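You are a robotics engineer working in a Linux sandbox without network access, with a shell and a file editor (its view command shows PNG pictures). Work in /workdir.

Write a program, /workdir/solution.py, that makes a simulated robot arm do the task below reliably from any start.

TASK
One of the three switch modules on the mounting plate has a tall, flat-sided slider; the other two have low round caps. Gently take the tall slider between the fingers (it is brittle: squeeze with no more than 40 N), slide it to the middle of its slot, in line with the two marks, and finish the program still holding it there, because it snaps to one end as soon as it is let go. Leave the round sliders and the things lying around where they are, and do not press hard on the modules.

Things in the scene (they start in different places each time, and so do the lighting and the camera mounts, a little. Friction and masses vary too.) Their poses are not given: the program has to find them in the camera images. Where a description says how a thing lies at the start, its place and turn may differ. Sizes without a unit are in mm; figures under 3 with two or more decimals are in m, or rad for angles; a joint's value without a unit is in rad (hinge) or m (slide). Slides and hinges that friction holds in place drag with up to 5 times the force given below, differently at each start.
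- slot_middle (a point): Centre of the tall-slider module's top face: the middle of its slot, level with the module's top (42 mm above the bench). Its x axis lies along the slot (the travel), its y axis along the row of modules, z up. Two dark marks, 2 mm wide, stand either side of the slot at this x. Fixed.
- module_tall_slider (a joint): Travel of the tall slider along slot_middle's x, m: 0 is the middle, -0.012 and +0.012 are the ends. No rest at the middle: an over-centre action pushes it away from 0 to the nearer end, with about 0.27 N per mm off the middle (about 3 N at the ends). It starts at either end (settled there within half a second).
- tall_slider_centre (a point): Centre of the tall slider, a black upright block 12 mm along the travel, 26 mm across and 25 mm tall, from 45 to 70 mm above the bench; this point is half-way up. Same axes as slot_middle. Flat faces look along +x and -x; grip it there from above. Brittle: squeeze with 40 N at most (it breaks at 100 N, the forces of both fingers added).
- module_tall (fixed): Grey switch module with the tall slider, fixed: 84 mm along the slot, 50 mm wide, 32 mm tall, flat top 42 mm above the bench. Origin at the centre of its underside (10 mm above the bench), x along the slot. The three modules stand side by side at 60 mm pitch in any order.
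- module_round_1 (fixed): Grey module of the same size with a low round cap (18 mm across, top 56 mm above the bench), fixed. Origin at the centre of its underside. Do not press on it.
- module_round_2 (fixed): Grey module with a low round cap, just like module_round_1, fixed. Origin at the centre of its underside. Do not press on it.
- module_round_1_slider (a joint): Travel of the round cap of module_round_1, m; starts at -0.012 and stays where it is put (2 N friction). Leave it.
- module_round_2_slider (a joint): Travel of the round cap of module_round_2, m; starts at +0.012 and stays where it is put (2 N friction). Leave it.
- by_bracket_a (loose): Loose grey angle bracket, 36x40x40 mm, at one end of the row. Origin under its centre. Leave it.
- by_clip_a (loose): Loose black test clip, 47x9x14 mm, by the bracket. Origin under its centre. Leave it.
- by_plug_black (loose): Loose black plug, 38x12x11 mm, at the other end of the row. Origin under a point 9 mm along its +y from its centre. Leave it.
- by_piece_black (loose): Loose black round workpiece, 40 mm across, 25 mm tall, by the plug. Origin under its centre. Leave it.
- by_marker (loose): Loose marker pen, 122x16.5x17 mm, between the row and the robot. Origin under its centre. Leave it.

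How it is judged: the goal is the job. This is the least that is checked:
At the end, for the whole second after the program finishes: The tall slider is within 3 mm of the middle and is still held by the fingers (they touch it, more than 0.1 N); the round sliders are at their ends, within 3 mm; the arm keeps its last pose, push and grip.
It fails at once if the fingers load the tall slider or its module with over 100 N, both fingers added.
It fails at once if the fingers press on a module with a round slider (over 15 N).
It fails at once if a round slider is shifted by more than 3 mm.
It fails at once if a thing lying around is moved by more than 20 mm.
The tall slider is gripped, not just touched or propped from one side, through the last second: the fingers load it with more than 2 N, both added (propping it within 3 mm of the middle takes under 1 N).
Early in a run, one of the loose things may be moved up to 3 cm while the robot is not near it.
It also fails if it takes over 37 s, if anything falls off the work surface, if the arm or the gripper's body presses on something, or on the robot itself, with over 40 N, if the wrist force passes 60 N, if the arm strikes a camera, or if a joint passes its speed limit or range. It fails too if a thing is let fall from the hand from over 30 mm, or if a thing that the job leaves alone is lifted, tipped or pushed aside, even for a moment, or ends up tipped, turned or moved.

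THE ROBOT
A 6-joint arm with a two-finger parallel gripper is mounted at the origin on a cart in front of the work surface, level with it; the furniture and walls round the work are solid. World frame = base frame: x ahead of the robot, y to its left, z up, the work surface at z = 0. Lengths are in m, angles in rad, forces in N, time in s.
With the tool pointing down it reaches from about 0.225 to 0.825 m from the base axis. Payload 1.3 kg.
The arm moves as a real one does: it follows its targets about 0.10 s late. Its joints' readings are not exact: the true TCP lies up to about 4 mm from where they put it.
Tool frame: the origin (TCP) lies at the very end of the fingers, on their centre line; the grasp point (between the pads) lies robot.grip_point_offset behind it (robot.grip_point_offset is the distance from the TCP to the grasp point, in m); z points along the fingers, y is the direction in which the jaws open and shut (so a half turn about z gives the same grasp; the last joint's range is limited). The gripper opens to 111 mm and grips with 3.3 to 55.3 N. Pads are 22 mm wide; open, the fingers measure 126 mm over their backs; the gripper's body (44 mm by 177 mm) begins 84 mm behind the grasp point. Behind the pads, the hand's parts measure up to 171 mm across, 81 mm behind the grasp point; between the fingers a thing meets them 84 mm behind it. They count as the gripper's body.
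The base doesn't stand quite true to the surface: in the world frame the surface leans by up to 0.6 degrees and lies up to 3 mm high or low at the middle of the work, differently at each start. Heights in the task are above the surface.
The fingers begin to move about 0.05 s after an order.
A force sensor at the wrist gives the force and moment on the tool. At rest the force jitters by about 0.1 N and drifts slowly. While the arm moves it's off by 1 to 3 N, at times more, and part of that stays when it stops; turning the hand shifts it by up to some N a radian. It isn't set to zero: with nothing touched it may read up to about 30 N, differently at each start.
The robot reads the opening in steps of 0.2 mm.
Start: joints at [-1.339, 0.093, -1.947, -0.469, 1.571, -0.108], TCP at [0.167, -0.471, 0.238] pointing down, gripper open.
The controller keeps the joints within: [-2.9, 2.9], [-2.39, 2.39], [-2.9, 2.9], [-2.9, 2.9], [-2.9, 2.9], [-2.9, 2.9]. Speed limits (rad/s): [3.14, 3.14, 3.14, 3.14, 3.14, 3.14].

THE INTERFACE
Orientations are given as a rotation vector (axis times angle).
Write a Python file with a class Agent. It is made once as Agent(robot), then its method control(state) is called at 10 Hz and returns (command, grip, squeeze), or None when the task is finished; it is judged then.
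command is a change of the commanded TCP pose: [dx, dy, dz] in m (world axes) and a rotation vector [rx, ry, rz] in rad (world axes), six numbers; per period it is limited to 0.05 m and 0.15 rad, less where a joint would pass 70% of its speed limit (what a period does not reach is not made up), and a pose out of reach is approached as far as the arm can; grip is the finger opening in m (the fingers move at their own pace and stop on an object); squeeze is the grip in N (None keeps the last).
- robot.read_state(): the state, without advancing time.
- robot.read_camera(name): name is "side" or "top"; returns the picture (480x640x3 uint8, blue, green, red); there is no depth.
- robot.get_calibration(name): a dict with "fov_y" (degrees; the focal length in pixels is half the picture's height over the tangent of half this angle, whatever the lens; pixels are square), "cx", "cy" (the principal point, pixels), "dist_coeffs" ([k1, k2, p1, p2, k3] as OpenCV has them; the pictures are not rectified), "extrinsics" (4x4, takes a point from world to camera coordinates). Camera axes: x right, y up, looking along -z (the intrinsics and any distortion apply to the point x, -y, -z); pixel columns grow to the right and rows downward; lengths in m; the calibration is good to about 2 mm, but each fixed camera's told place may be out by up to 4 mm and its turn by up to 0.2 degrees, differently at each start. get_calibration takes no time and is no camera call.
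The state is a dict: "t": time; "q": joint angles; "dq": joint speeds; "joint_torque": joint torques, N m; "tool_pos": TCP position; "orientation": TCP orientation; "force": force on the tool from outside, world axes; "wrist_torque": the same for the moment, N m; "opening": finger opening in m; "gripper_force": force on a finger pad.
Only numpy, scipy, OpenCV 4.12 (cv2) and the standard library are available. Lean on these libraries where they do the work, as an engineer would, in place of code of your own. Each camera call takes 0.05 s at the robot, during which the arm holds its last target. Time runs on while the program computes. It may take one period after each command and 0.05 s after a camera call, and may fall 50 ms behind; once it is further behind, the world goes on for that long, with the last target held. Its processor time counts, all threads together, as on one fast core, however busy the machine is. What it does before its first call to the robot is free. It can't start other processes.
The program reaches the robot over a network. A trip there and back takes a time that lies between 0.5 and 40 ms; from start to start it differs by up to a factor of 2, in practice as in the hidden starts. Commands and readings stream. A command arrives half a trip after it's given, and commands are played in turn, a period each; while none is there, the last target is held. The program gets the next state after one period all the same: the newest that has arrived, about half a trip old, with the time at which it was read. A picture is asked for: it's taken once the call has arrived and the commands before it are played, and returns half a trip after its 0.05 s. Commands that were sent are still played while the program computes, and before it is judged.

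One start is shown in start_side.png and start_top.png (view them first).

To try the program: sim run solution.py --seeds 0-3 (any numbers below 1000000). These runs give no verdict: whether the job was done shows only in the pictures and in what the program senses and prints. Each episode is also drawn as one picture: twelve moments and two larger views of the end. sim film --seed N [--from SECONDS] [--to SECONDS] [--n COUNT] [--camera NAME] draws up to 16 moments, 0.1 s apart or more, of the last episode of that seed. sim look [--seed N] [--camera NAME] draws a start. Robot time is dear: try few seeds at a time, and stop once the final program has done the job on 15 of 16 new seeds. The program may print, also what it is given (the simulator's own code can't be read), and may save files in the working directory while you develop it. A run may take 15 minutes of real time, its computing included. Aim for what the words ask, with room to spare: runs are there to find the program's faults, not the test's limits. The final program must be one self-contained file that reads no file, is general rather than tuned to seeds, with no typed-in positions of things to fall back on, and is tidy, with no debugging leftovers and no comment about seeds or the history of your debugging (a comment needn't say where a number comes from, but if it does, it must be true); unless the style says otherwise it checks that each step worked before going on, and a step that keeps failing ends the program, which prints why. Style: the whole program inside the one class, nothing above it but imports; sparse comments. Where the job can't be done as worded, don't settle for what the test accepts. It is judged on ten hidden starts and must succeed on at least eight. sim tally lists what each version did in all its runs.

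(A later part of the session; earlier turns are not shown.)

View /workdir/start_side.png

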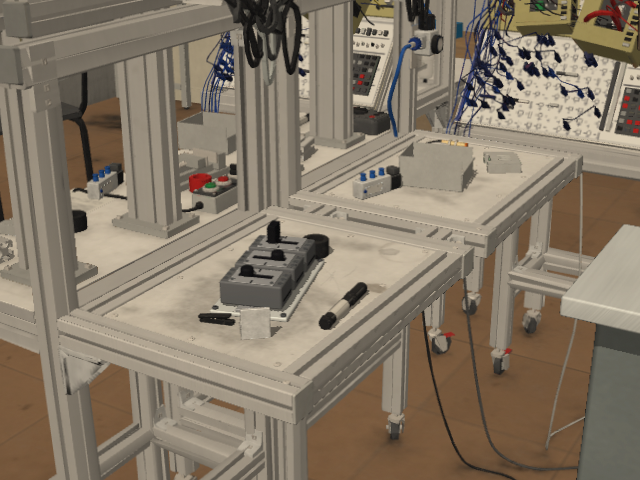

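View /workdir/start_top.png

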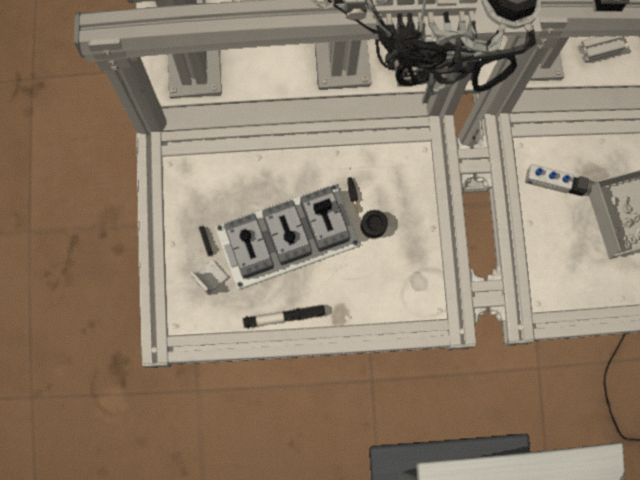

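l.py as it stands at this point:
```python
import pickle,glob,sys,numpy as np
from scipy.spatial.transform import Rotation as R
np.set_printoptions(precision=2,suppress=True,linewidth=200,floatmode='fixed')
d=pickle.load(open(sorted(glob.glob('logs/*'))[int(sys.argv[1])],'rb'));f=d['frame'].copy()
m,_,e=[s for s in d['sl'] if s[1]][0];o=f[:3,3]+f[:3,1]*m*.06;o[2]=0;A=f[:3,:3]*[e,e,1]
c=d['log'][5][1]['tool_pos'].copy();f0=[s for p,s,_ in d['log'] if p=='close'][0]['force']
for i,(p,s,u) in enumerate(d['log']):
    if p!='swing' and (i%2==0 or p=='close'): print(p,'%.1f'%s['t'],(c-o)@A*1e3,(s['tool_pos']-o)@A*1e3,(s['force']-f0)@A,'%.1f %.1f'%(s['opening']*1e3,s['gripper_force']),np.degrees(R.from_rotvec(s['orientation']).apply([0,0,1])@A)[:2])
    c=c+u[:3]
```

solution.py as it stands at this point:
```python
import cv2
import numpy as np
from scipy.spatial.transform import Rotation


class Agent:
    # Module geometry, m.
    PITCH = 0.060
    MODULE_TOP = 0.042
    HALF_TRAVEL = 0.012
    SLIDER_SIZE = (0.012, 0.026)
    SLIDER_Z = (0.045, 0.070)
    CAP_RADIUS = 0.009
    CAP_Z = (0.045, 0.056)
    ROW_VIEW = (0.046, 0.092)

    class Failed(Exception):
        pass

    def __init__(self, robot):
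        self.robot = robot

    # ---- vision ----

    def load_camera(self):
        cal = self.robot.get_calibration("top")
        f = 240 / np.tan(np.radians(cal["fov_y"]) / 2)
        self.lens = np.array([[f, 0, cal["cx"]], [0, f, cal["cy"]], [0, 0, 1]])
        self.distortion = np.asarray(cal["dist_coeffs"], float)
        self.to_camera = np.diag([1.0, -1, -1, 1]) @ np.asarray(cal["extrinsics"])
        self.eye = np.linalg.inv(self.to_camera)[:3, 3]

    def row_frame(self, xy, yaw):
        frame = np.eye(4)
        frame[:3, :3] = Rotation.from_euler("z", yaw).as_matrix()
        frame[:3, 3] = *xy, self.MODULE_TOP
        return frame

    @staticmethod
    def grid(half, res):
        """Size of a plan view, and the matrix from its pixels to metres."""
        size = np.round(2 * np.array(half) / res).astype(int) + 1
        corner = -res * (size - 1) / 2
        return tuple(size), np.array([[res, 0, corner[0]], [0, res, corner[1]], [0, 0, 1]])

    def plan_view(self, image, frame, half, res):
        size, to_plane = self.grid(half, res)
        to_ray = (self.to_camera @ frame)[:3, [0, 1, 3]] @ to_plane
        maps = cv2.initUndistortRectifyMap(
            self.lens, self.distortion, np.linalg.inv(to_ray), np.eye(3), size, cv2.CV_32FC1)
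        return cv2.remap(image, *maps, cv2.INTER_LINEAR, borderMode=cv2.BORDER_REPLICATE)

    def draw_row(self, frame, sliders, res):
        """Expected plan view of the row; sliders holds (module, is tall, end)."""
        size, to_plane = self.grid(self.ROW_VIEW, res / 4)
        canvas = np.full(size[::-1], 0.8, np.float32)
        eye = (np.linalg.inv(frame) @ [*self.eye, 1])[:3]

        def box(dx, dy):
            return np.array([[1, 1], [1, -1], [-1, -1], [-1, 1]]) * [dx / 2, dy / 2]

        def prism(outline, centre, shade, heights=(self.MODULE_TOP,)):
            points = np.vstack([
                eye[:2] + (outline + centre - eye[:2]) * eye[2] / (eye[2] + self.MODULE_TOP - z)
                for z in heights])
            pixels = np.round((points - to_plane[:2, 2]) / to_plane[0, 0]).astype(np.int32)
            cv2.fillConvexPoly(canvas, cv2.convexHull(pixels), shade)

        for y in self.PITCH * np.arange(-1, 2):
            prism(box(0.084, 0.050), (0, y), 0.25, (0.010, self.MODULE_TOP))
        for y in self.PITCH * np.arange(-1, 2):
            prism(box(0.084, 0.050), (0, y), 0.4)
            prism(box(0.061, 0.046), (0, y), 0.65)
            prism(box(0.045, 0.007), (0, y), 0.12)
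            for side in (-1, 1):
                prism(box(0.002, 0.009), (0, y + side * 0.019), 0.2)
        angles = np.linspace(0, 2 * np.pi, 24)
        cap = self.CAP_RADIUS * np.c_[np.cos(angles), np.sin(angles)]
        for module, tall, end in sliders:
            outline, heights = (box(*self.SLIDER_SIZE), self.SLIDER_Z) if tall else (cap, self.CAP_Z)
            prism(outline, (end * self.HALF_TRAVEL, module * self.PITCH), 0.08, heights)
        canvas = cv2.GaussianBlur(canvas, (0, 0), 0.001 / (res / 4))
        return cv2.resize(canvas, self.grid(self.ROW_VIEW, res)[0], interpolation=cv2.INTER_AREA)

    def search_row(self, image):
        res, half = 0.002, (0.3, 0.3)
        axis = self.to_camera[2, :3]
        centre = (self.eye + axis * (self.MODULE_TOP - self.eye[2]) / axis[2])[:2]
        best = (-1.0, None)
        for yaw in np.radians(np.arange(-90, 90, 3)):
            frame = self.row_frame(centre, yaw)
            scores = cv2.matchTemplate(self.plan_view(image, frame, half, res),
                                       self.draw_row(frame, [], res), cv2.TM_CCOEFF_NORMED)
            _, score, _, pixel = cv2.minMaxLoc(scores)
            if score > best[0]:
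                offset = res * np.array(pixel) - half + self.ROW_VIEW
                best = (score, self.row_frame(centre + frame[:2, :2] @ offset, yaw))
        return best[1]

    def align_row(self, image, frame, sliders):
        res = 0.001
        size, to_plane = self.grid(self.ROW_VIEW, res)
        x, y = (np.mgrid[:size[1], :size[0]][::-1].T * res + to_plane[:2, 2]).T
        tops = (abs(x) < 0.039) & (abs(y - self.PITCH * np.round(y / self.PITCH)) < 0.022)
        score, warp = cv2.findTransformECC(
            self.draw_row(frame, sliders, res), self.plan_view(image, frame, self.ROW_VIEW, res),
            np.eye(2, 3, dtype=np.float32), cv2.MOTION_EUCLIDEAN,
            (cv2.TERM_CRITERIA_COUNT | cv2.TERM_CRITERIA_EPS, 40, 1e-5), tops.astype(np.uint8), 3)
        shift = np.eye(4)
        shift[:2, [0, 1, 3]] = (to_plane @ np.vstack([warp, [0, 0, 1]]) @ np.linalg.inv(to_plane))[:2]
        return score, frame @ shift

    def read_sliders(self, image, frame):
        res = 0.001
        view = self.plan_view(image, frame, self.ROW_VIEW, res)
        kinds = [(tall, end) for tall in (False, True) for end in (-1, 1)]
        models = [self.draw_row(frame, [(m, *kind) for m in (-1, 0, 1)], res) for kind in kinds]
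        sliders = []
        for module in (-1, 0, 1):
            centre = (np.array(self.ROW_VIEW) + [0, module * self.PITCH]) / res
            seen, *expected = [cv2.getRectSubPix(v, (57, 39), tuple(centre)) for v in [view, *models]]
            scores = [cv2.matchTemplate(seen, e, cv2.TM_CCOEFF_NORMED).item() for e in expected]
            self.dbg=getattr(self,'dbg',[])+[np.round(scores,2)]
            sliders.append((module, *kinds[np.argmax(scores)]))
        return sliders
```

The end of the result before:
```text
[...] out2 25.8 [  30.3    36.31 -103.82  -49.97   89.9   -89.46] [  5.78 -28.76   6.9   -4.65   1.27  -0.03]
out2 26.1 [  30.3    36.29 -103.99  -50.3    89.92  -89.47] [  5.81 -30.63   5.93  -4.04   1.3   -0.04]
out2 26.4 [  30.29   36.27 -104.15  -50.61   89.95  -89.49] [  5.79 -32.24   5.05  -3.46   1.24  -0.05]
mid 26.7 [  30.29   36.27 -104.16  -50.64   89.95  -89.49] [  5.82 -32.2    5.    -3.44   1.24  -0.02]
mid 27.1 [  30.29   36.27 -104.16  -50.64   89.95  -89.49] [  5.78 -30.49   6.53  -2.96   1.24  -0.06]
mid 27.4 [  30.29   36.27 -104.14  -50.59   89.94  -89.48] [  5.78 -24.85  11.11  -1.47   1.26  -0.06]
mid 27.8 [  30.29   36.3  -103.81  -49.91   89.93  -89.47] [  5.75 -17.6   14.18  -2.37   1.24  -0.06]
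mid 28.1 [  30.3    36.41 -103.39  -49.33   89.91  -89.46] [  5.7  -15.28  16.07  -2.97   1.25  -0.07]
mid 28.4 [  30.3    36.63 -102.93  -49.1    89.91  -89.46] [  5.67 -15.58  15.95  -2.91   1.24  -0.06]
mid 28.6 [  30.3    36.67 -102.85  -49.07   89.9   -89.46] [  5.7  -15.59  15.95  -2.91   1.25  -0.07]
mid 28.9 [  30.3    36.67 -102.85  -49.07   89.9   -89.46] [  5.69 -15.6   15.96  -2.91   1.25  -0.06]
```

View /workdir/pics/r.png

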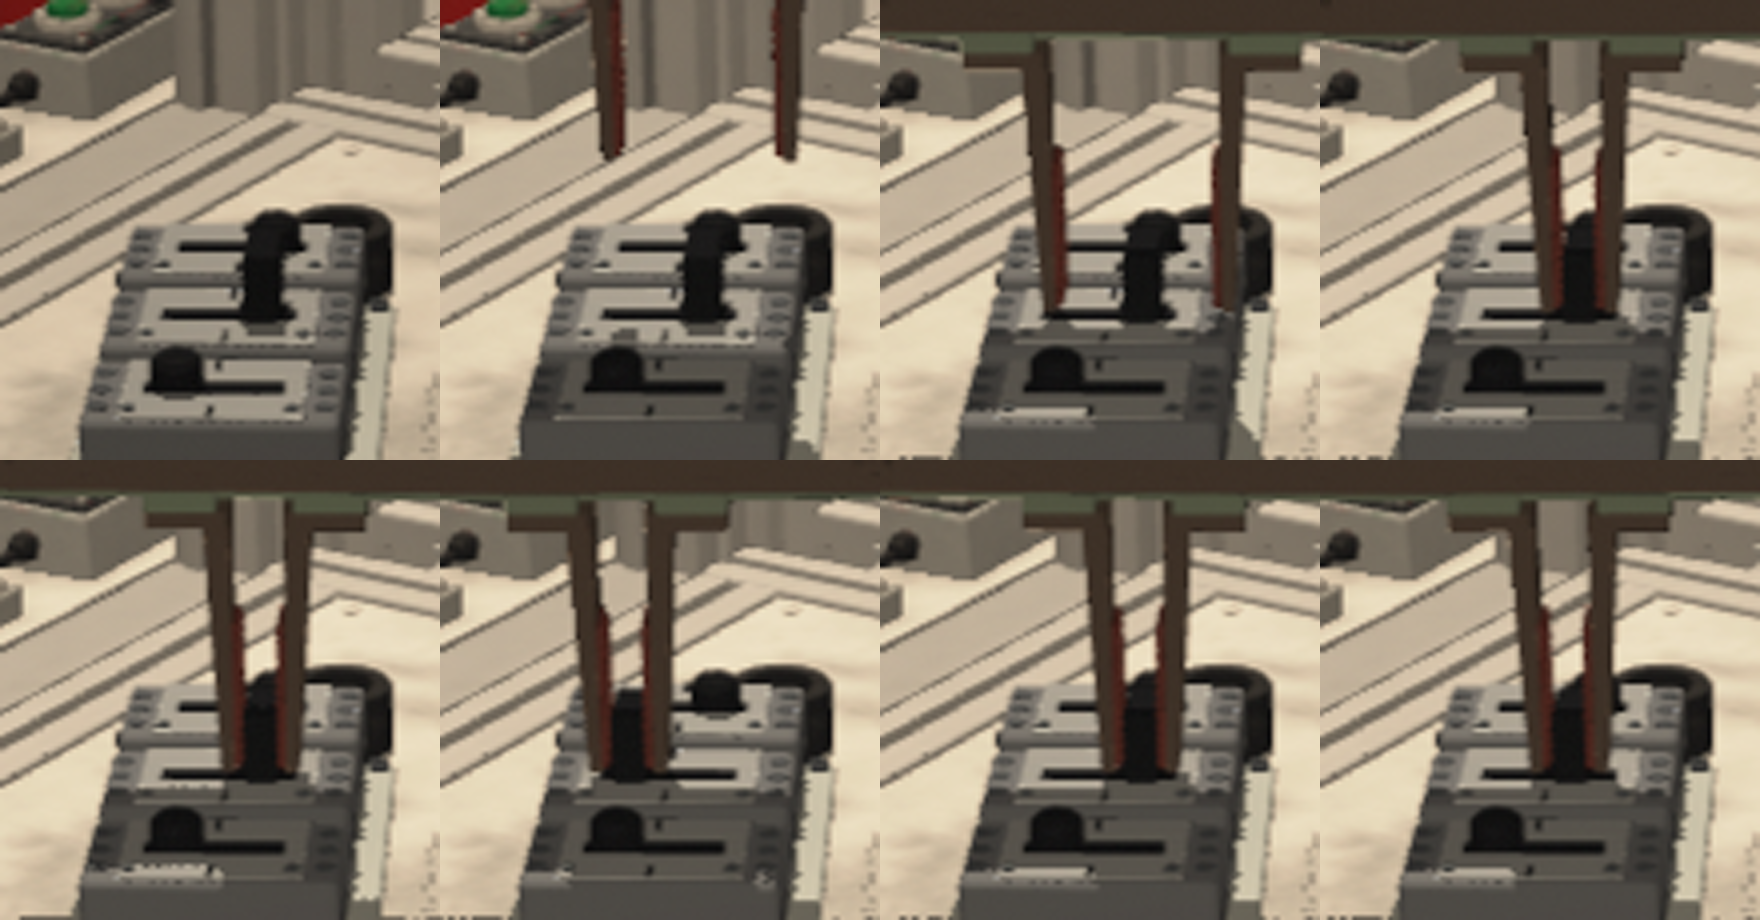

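```bash
cd /workdir; python3 - <<'E'
s=open('solution.py').read()
s=s.replace("            self.dbg=getattr(self,'dbg',[])+[np.round(scores,2)]\n","")
a=s.index("    # Module geometry");b=s.index("    # ---- vision")
s=s[:a]+'''    """Finds the tall slider by camera, grips it, feels its end stop and holds it half a travel from there."""

    PERIOD = 0.1

    PITCH = 0.060
    MODULE_TOP = 0.042
    HALF_TRAVEL = 0.012
    SLIDER_SIZE = (0.012, 0.026)
    SLIDER_Z = (0.045, 0.070)
    CAP_RADIUS = 0.009
    CAP_Z = (0.045, 0.056)
    ROW_VIEW = (0.046, 0.092)

    SWING_RADIUS = 0.42
    SWING_Z = 0.13
    HOVER_Z = 0.090
    GRIP_Z = 0.053
    GRIP_INSET = 0.003
    OPEN = 0.050

    SQUEEZE = 10.0
    STOP_FORCE = 5.0
    BUMP_FORCE = 10.0

    class Failed(Exception):
        pass

    def __init__(self, robot):
        self.robot = robot
        self.grip = self.OPEN
        self.load_camera()
        self.job = self.run()

    def control(self, state):
        self.state = state
        try:
            return next(self.job), self.grip, self.SQUEEZE
        except self.Failed as reason:
            print(f"Giving up: {reason}")
        except StopIteration:
            print("Holding the tall slider at the middle of its slot.")
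        return None

    # ---- task ----

    def run(self):
        yield from self.wait(6)  # The slider first has to settle at one end.
        middle, outward = yield from self.retry(self.locate, 4)
        target = middle + (self.HALF_TRAVEL - self.GRIP_INSET) * outward
        bearing = np.arctan2(target[1], target[0])
        yaw = bearing + (np.arctan2(outward[1], outward[0]) - bearing) % np.pi - np.pi / 2
        yield from self.swing(bearing, yaw)
        yield from self.retry(lambda: self.centre_slider(middle, outward, target[:2], yaw), 2)

    def retry(self, step, tries):
        for _ in range(tries - 1):
            try:
                return (yield from step())
            except self.Failed as reason:
                print(f"Trying again: {reason}")
        return (yield from step())

    def centre_slider(self, middle, outward, xy, yaw):
        yield from self.open_fingers()
        yield from self.move_to([*xy, self.HOVER_Z], yaw, 0.10, 0.003)
        yield from self.move_to([*xy, self.GRIP_Z], yaw, 0.035, 0.0015)
        yield from self.zero_force()
        yield from self.close_fingers(outward)
        stop = yield from self.feel_stop(outward)
        if abs(stop - middle @ outward - self.HALF_TRAVEL) > 0.014:
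            raise self.Failed("the end stop is not where the camera saw it")
        yield from self.slide_to(stop - self.HALF_TRAVEL, outward)

    def open_fingers(self):
        self.grip = self.OPEN
        for _ in range(10):
            if abs(self.state["opening"] - self.OPEN) < 0.003:
                return
            yield from self.wait(1)
        raise self.Failed("the fingers did not open")

    def close_fingers(self, outward):
        held = 0
        for _ in range(40):
            self.grip = max(self.grip - 0.003, 0.0)
            # Back away if the inner finger presses the slider into its stop.
            excess = min(self.force() @ outward + self.STOP_FORCE, 0.0)
            yield self.comply(max(0.0002 * excess, -0.0015), outward)
            held = held + 1 if self.holding() and self.grip == 0 else 0
            if held >= 2:
                return
        raise self.Failed(f"no grip on the slider, opening {self.state['opening'] * 1000:.1f} mm")

    def feel_stop(self, outward):
        track = []
        for _ in range(80):
            self.check_grip()
            track.append(self.state["tool_pos"] @ outward)
            push = -self.force() @ outward
            if push > self.STOP_FORCE and len(track) >= 4 and np.ptp(track[-4:]) < 0.0003:
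                return track[-1]
            yield self.comply(np.clip(0.00008 * (self.STOP_FORCE + 1.5 - push), -0.0005, 0.0006), outward)
        raise self.Failed("the slider's end stop was not felt")

    def slide_to(self, goal, outward):
        steady = 0
        for _ in range(90):
            self.check_grip()
            error = goal - self.state["tool_pos"] @ outward
            steady = steady + 1 if abs(error) < 0.0005 else 0
            if steady >= 10:
                return
            step = np.clip(0.15 * error, -0.0008, 0.0008) if abs(error) > 0.0002 else 0.0
            yield self.comply(step, outward)
        raise self.Failed("the slider did not settle at the middle")

    def holding(self):
        return (abs(self.state["opening"] - self.SLIDER_SIZE[0]) < 0.0015
                and self.state["gripper_force"] > self.SQUEEZE / 2)

    def check_grip(self):
        if not self.holding():
            raise self.Failed("the grip on the slider was lost")
        if np.linalg.norm(self.force()) > 2.5 * self.BUMP_FORCE:
            raise self.Failed("the slider is jammed")

    # ---- motion ----

    def wait(self, periods):
        for _ in range(periods):
            yield np.zeros(6)

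    def force(self):
        return self.state["force"] - self.force_bias

    def zero_force(self):
        readings = []
        for _ in range(3):
            yield from self.wait(1)
            readings.append(self.state["force"])
        self.force_bias = np.mean(readings, axis=0)

    def comply(self, step, axis):
        """A step along the slot that also gives way to forces across it."""
        across = self.force() - axis * (self.force() @ axis)
        across -= np.clip(across, -1.0, 1.0)
        return np.r_[step * axis + np.clip(0.00003 * across, -0.0003, 0.0003), 0, 0, 0]

    def pose_error(self, position, yaw):
        turn = Rotation.from_euler("xz", [np.pi, yaw]) * Rotation.from_rotvec(self.state["orientation"]).inv()
        return np.r_[position - self.state["tool_pos"], turn.as_rotvec()]

    def ease(self, seconds):
        s = np.linspace(0, 1, int(np.ceil(seconds / self.PERIOD)) + 1)
        return s * s * (3 - 2 * s)

    def swing(self, bearing, yaw):
        """Arcs round the base, drawn in and low to keep clear of the frame behind the bench."""
        x, y, z = self.state["tool_pos"]
        heading = Rotation.from_rotvec(self.state["orientation"]).apply([1, 0, 0])
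        start = np.array([np.hypot(x, y), np.arctan2(y, x), z, np.arctan2(heading[1], heading[0])])
        change = [self.SWING_RADIUS, bearing, self.SWING_Z, yaw] - start
        radius, angle, height, turn = (start + np.outer(self.ease(3.5), change)).T
        path = np.c_[radius * np.cos(angle), radius * np.sin(angle), height, 0 * turn, 0 * turn, turn]
        yield from np.diff(path, axis=0)
        yield from self.wait(2)
        if np.linalg.norm(self.pose_error(path[-1, :3], yaw)[:3]) > 0.03:
            raise self.Failed("the arm did not get round to the bench")

    def move_to(self, position, yaw, speed, tolerance):
        yield from self.zero_force()
        error = self.pose_error(position, yaw)
        seconds = max(np.linalg.norm(error[:3]) / speed, 0.5)
        for share in [*np.diff(self.ease(seconds)), 0, 0, 0]:
            yield from self.guarded(share * error)
        for _ in range(20):
            error = self.pose_error(position, yaw)
            if np.linalg.norm(error[:3]) < tolerance and np.linalg.norm(error[3:]) < 0.01:
                return
            yield from self.guarded(0.2 * error)
        raise self.Failed("the hand did not reach its pose")

    def guarded(self, command):
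        if np.linalg.norm(self.force()) > self.BUMP_FORCE:
            yield np.r_[0.008 * self.force() / np.linalg.norm(self.force()), 0, 0, 0]
            raise self.Failed("the hand bumped into something")
        yield command

'''+s[b:]
s=s.replace('''    def load_camera(self):''','''    def locate(self):
        """The middle of the tall slider's slot, and the direction from there to the slider."""
        yield from self.wait(1)
        pictures = [self.robot.read_camera("top") for _ in range(2)]
        image = cv2.cvtColor(np.mean(pictures, axis=0, dtype=np.float32), cv2.COLOR_BGR2GRAY)
        _, frame = self.align_row(image, self.search_row(image), [])
        sliders = self.read_sliders(image, frame)
        score, frame = self.align_row(image, frame, sliders)
        if score < 0.8:
            raise self.Failed(f"the row of modules was not recognised (match {score:.2f})")
        found = [(module, end) for module, tall, end in sliders if tall]
        if len(found) != 1:
            raise self.Failed(f"saw {len(found)} tall sliders")
        module, end = found[0]
        return frame[:3, 3] + module * self.PITCH * frame[:3, 1], end * frame[:3, 0]

    def load_camera(self):''')
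a=s.index("        score, warp = cv2");b=s.index("        shift = np.eye(4)")
s=s[:a]+'''        try:
            score, warp = cv2.findTransformECC(
                self.draw_row(frame, sliders, res), self.plan_view(image, frame, self.ROW_VIEW, res),
                np.eye(2, 3, dtype=np.float32), cv2.MOTION_EUCLIDEAN,
                (cv2.TERM_CRITERIA_COUNT | cv2.TERM_CRITERIA_EPS, 40, 1e-5), tops.astype(np.uint8), 3)
        except cv2.error:
            raise self.Failed("the row of modules could not be fitted") from None
'''+s[b:]
open('solution.py','w').write(s)
E
cat > mk.sh <<'E'
sed 's/^class Agent:/class Base:/' solution.py > dev.py; cat >> dev.py <<'F'

import pickle,time
class Agent(Base):
    def __init__(s,r):
        super().__init__(r); s.log=[]; s.pics=[]; s.extra=None; s.info={}
    def snap(s): s.pics.append((s.state,s.robot.read_camera('side')))
    def locate(s):
        s.info['mo']=yield from super().locate()
        s.snap()
        return s.info['mo']
    def slide_to(s,g,o):
        s.info['goal']=g; s.info['bias']=s.force_bias; s.snap()
        yield from super().slide_to(g,o)
    def control(s,st):
        if s.extra is None:
            c=super().control(st)
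            if c is not None:
                g=s.job;n=[]
                while hasattr(g,'gi_code'): n.append(g.gi_code.co_name);g=g.gi_yieldfrom
                s.log.append(([k for k in n if k not in('run','retry','centre_slider')][0],st,c[0]));return c
            s.extra=0
        s.state=st;s.extra+=1;s.log.append(('after',st,np.zeros(6)))
        if s.extra<15: return np.zeros(6),s.grip,None
        s.snap();n='logs/%d.pkl'%(time.time()*1000)
        pickle.dump(dict(log=s.log,pics=s.pics,cside=s.robot.get_calibration('side'),**s.info),open(n,'wb'))
        m,o=s.info['mo'];A=np.c_[o,np.cross([0,0,1],o),[0,0,1]];g=s.info['goal'];b=s.info['bias']
        af=[x[1] for x in s.log if x[0]=='after'];F=np.array([(x[1]['force']-b)@A for x in s.log if x[0] in('close_fingers','feel_stop','slide_to','after')])
        print(n,'mid',m[:2].round(3),'out',o[:2].round(2),'cam err %.1f'%((g-m@o)*1e3),'after err',np.round([(x['tool_pos']@o-g)*1e3 for x in af[::7]],2),'F',F[-1].round(1),'max',abs(F).max(0).round(1),'open',round(st['opening'],4),round(st['gripper_force'],1))
F
E
sh mk.sh
cat > l.py <<'E'
import pickle,glob,sys,numpy as np
np.set_printoptions(precision=2,suppress=True,linewidth=200,floatmode='fixed')
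d=pickle.load(open(sys.argv[1] if sys.argv[1:] else sorted(glob.glob('logs/*'))[-1],'rb'));m,o=d['mo'];A=np.c_[o,np.cross([0,0,1],o),[0,0,1]];m=m*[1,1,0]
for i,(p,s,u) in enumerate(d['log']):
    if p not in('swing','wait') and i%2==0: print(p,'%.1f'%s['t'],u[:3]@A*1e3,(s['tool_pos']-m)@A*1e3,(s['force']-d['bias'])@A,'%.1f %.1f'%(s['opening']*1e3,s['gripper_force']))
E
sim run dev.py --seeds 0-3; python3 l.py
```

```text
seed 0: ran (22.77 s, 0.17 s of it while the program computed)
  peaks (forces smoothed over 0.04 s; joint_speed as a share of its limit): {'wrist_N': 13.51, 'joint_speed': 0.25}
  printed:
    Holding the tall slider at the middle of its slot.
    logs/1799221759070.pkl mid [0.503 0.383] out [0.99 0.11] cam err -1.2 after err [-0.17 -0.37 -0.37] F [-0.  -2.2  8.8] max [ 5.2  4.5 12.4] open 0.0119 10.0
seed 1: ran (18.22 s, 0.16 s of it while the program computed)
  peaks (forces smoothed over 0.04 s; joint_speed as a share of its limit): {'wrist_N': 8.84, 'joint_speed': 0.25}
  printed:
    Holding the tall slider at the middle of its slot.
    logs/1799221757587.pkl mid [0.514 0.362] out [-0.87 -0.5 ] cam err -2.1 after err [-0.38 -0.72 -0.74] F [ 0.  -0.3 -2.7] max [8.7 0.7 4.7] open 0.0119 10.0
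seed 2: ran (22.38 s, 0.15 s of it while the program computed)
  peaks (forces smoothed over 0.04 s; joint_speed as a share of its limit): {'wrist_N': 9.51, 'joint_speed': 0.25}
  printed:
    Holding the tall slider at the middle of its slot.
    logs/1799221758502.pkl mid [0.534 0.358] out [1.   0.04] cam err -0.9 after err [0.27 0.26 0.26] F [ 0.1 -2.5  8.2] max [5.1 3.6 9.1] open 0.0119 10.0
seed 3: stopped at 37.00 s: out of time (37.0 s, 0.18 s of it while the program computed)
  peaks (forces smoothed over 0.04 s; joint_speed as a share of its limit): {'wrist_N': 21.38, 'joint_speed': 0.23}
  printed:
    Trying again: the slider did not settle at the middle
seed 0 drawn, picture: /workdir/pics/film_17_0.png
seed 1 drawn, picture: /workdir/pics/film_17_1.png
seed 2 drawn, picture: /workdir/pics/film_17_2.png
seed 3 drawn, picture: /workdir/pics/film_17_3.png
4 run
locate 0.6 [0.00 0.00 0.00] [-428.51 -807.31  228.70] [4.02 9.93 0.77] 50.4 0.0
move_to 4.8 [0.00 0.00 0.00] [-181.30 -116.34  141.81] [-0.03 -0.14 -0.22] 50.0 0.0
move_to 5.0 [0.00 0.00 0.00] [-181.43 -116.39  141.22] [ 0.07 -0.08 -0.15] 50.0 0.0
move_to 5.2 [ 3.02  1.85 -0.81] [-181.39 -116.42  141.01] [-0.17 -0.20  0.00] 50.0 0.0
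move_to 5.4 [ 6.40  3.91 -1.72] [-180.91 -116.19  136.85] [-0.78  0.19 -0.74] 50.0 0.0
move_to 5.6 [ 9.03  5.52 -2.42] [-167.69 -109.46  135.95] [-0.68  0.25  0.28] 50.0 0.0
move_to 5.8 [10.91  6.67 -2.93] [-150.59  -98.59  132.34] [-0.09 -0.64  0.30] 50.0 0.0
move_to 6.0 [12.04  7.36 -3.23] [-129.90  -85.59  126.93] [0.47 0.29 0.18] 50.0 0.0
move_to 6.2 [12.41  7.59 -3.33] [-105.75  -70.90  121.16] [-0.35 -0.46  0.09] 50.0 0.0
move_to 6.4 [12.04  7.36 -3.23] [-81.04 -55.78 114.47] [-0.18 -0.11 -0.26] 50.0 0.0
move_to 6.6 [10.91  6.67 -2.93] [-56.73 -40.89 107.72] [-0.33 -0.24 -0.57] 50.0 0.0
move_to 6.8 [ 9.03  5.52 -2.42] [-34.18 -27.08 101.41] [-0.11 -0.21 -0.28] 50.0 0.0
move_to 7.0 [ 6.40  3.91 -1.72] [-14.89 -15.26  95.99] [ 0.21 -0.04  0.06] 50.0 0.0
move_to 7.2 [ 3.02  1.85 -0.81] [-0.68 -6.48 91.95] [0.10 0.32 0.20] 50.0 0.0
move_to 7.4 [0.00 0.00 0.00] [ 7.50 -1.42 90.17] [0.06 0.27 0.27] 50.0 0.0
move_to 7.6 [0.00 0.00 0.00] [ 9.17 -0.37 89.94] [ 0.07  0.06 -0.13] 50.0 0.0
move_to 7.8 [0.00 0.00 0.00] [ 9.16 -0.37 89.96] [ 0.12  0.11 -0.19] 50.0 0.0
move_to 8.0 [-0.00  0.01 -0.86] [ 9.17 -0.36 89.97] [ 0.08  0.03 -0.15] 50.0 0.0
move_to 8.2 [-0.02  0.03 -3.53] [ 9.09 -0.40 89.23] [-0.05  0.18  0.22] 50.0 0.0
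move_to 8.4 [-0.02  0.05 -4.86] [10.78  0.41 85.25] [-0.15 -0.08  0.30] 50.0 0.0
move_to 8.6 [-0.02  0.05 -4.86] [10.72  0.40 76.10] [-0.08 -0.07 -0.49] 50.0 0.0
move_to 8.8 [-0.02  0.03 -3.53] [ 9.67 -0.12 65.22] [ 0.32  0.00 -0.13] 50.0 0.0
move_to 9.0 [-0.00  0.01 -0.86] [ 8.96  0.24 56.88] [-0.22 -0.21  0.23] 50.0 0.0
move_to 9.2 [0.00 0.00 0.00] [ 8.89  0.20 53.20] [-0.04 -0.13 -0.07] 50.0 0.0
zero_force 9.4 [0.00 0.00 0.00] [ 9.00  0.24 53.12] [-0.08  0.08  0.04] 50.0 0.0
zero_force 9.6 [0.00 0.00 0.00] [ 8.99  0.25 53.12] [ 0.03 -0.02  0.01] 50.0 0.0
close_fingers 9.8 [0.00 0.00 0.00] [ 8.99  0.27 53.13] [-0.11  0.03  0.00] 49.0 0.0
close_fingers 10.0 [0.00 0.00 0.00] [ 8.99  0.25 53.12] [-0.12  0.03  0.04] 43.2 0.0
close_fingers 10.2 [0.00 0.00 0.00] [ 9.02  0.20 53.12] [0.01 0.07 0.10] 37.4 0.0
close_fingers 10.4 [0.00 0.00 0.00] [ 9.02  0.20 53.13] [-0.02  0.01 -0.08] 31.3 0.0
close_fingers 10.6 [0.00 0.00 0.00] [ 8.57  0.00 52.72] [-0.08  0.01 -0.01] 25.2 0.0
close_fingers 10.8 [0.00 0.00 0.00] [ 8.64  0.03 52.81] [-0.18 -0.06  0.11] 19.3 0.0
close_fingers 11.0 [ 0.00  0.02 -0.01] [ 9.58 -0.08 52.88] [ 3.14  1.61 -1.36] 13.3 1.5
close_fingers 11.2 [ 0.00  0.02 -0.01] [ 9.49 -0.07 52.88] [ 2.29  1.53 -1.36] 11.9 10.0
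close_fingers 11.4 [ 0.00  0.01 -0.01] [ 9.54 -0.07 52.88] [ 2.60  1.51 -1.27] 11.9 10.0
feel_stop 11.6 [ 0.60  0.02 -0.01] [ 9.53 -0.07 52.88] [ 2.53  1.58 -1.22] 11.9 10.0
feel_stop 11.8 [0.60 0.01 0.00] [ 9.67 -0.07 52.85] [2.62 1.46 0.80] 11.9 10.0
feel_stop 12.0 [0.60 0.00 0.00] [10.78 -0.07 52.84] [1.97 1.14 1.11] 11.9 10.0
feel_stop 12.2 [ 0.18 -0.03  0.18] [10.84 -0.05 52.79] [-4.22 -2.19  6.89] 11.9 10.0
feel_stop 12.4 [ 0.12 -0.05  0.19] [10.85 -0.06 52.78] [-4.99 -2.62  7.28] 11.9 10.0
feel_stop 12.6 [ 0.12 -0.05  0.18] [10.85 -0.06 52.78] [-4.97 -2.57  7.00] 11.9 10.0
feel_stop 12.8 [ 0.13 -0.04  0.17] [10.84 -0.06 52.78] [-4.82 -2.51  6.78] 11.9 10.0
feel_stop 13.0 [ 0.13 -0.05  0.17] [10.84 -0.06 52.78] [-4.80 -2.67  6.66] 11.9 10.0
slide_to 13.2 [-0.80 -0.04  0.17] [10.84 -0.06 52.78] [-5.03 -2.50  6.54] 11.9 10.0
slide_to 13.5 [-0.81 -0.05  0.16] [10.83 -0.06 52.78] [-5.20 -2.59  6.46] 11.9 10.0
slide_to 13.7 [-0.80 -0.04  0.16] [10.84 -0.06 52.78] [-5.18 -2.52  6.49] 11.9 10.0
slide_to 13.9 [-0.80 -0.02  0.17] [10.82 -0.07 52.78] [-3.55 -1.64  6.54] 11.9 10.0
slide_to 14.1 [-0.80 -0.00  0.12] [10.80 -0.08 52.81] [-0.05  0.10  4.86] 11.9 10.0
slide_to 14.3 [-0.80  0.03  0.00] [ 7.69 -0.09 52.85] [2.13 2.05 0.60] 11.9 10.0
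slide_to 14.5 [-0.73  0.07 -0.03] [ 3.74 -0.10 52.87] [ 1.45  3.31 -2.15] 11.9 10.1
slide_to 14.7 [-0.38  0.08 -0.12] [ 1.41 -0.11 52.90] [ 0.73  3.67 -4.85] 11.9 10.1
slide_to 14.9 [-0.24  0.09 -0.19] [ 0.53 -0.12 52.93] [ 0.49  3.96 -7.22] 11.9 10.1
slide_to 15.1 [-0.22  0.10 -0.25] [ 0.36 -0.12 52.96] [ 0.40  4.37 -9.17] 11.9 10.0
slide_to 15.3 [-0.22  0.10 -0.29] [ 0.40 -0.12 52.97] [  0.45   4.45 -10.79] 11.9 10.0
slide_to 15.5 [-0.24  0.10 -0.30] [ 0.51 -0.12 52.98] [  0.40   4.36 -11.86] 11.9 10.0
slide_to 15.7 [-0.25  0.09 -0.30] [ 0.59 -0.11 52.99] [  0.61   4.02 -12.23] 11.9 10.0
slide_to 15.9 [-0.26  0.08 -0.30] [ 0.62 -0.11 52.98] [  0.51   3.60 -12.10] 11.9 10.0
slide_to 16.1 [-0.25  0.06 -0.30] [ 0.58 -0.10 52.98] [  0.50   3.07 -11.57] 11.9 10.0
slide_to 16.3 [-0.24  0.04 -0.29] [ 0.49 -0.09 52.97] [  0.46   2.40 -10.78] 11.9 10.0
slide_to 16.5 [-0.22  0.02 -0.26] [ 0.34 -0.07 52.95] [ 0.39  1.64 -9.70] 11.9 10.0
slide_to 16.7 [-0.20 -0.00 -0.22] [ 0.16 -0.05 52.94] [ 0.36  0.68 -8.35] 11.9 10.0
slide_to 16.9 [-0.17 -0.00 -0.18] [-0.01 -0.04 52.92] [ 0.37  0.00 -7.13] 11.9 10.0
slide_to 17.1 [-0.15 -0.00 -0.15] [-0.13 -0.04 52.91] [ 0.33 -0.02 -6.10] 11.9 10.0
slide_to 17.3 [-0.13  0.00 -0.12] [-0.30 -0.04 52.90] [ 0.30 -0.08 -5.08] 11.9 10.0
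slide_to 17.5 [-0.10  0.00 -0.09] [-0.48 -0.04 52.88] [ 0.23 -0.10 -4.08] 11.9 10.0
slide_to 17.7 [-0.13  0.00 -0.03] [-0.31 -0.04 52.86] [ 0.11 -0.12 -2.07] 11.9 10.0
slide_to 17.9 [-0.21 -0.00  0.01] [ 0.26 -0.04 52.81] [ 0.25 -0.73  1.22] 11.9 10.0
slide_to 18.1 [-0.18 -0.02  0.11] [-0.01 -0.01 52.75] [ 0.61 -1.76  4.77] 11.9 10.0
slide_to 18.3 [-0.13 -0.05  0.18] [-0.34 -0.00 52.73] [ 0.19 -2.54  6.98] 11.9 10.0
slide_to 18.5 [-0.11 -0.05  0.20] [-0.45  0.00 52.72] [ 0.22 -2.64  7.63] 11.9 10.0
slide_to 18.7 [-0.10 -0.05  0.21] [-0.54 -0.00 52.71] [ 0.23 -2.58  8.11] 11.9 10.0
slide_to 18.9 [-0.09 -0.05  0.22] [-0.62 -0.00 52.70] [ 0.12 -2.58  8.46] 11.9 10.0
slide_to 19.1 [-0.08 -0.05  0.23] [-0.68 -0.00 52.70] [ 0.17 -2.70  8.82] 11.9 10.0
slide_to 19.3 [-0.07 -0.04  0.24] [-0.74 -0.00 52.69] [ 0.11 -2.52  9.15] 11.9 10.0
slide_to 19.5 [-0.06 -0.05  0.25] [-0.78 -0.00 52.69] [ 0.12 -2.53  9.26] 11.9 10.0
slide_to 19.7 [-0.06 -0.04  0.26] [-0.82 -0.00 52.69] [ 0.14 -2.51  9.54] 11.9 10.0
slide_to 19.9 [-0.00 -0.04  0.25] [-0.99 -0.01 52.69] [ 0.13 -2.38  9.48] 11.9 10.0
after 20.1 [0.00 0.00 0.00] [-1.51 -0.01 52.70] [-0.03 -2.11  8.72] 11.9 10.0
after 20.3 [0.00 0.00 0.00] [-1.53 -0.01 52.70] [-0.03 -2.22  8.73] 11.9 10.0
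after 20.5 [0.00 0.00 0.00] [-1.53 -0.01 52.70] [ 0.05 -2.14  8.75] 11.9 10.0
after 20.7 [0.00 0.00 0.00] [-1.53 -0.01 52.70] [ 0.04 -2.16  8.68] 11.9 10.0
after 20.9 [0.00 0.00 0.00] [-1.54 -0.01 52.70] [ 0.03 -2.22  8.77] 11.9 10.0
after 21.1 [0.00 0.00 0.00] [-1.53 -0.01 52.70] [ 0.07 -2.14  8.66] 11.9 10.0
after 21.3 [0.00 0.00 0.00] [-1.53 -0.01 52.70] [ 0.05 -2.09  8.76] 11.9 10.0
```

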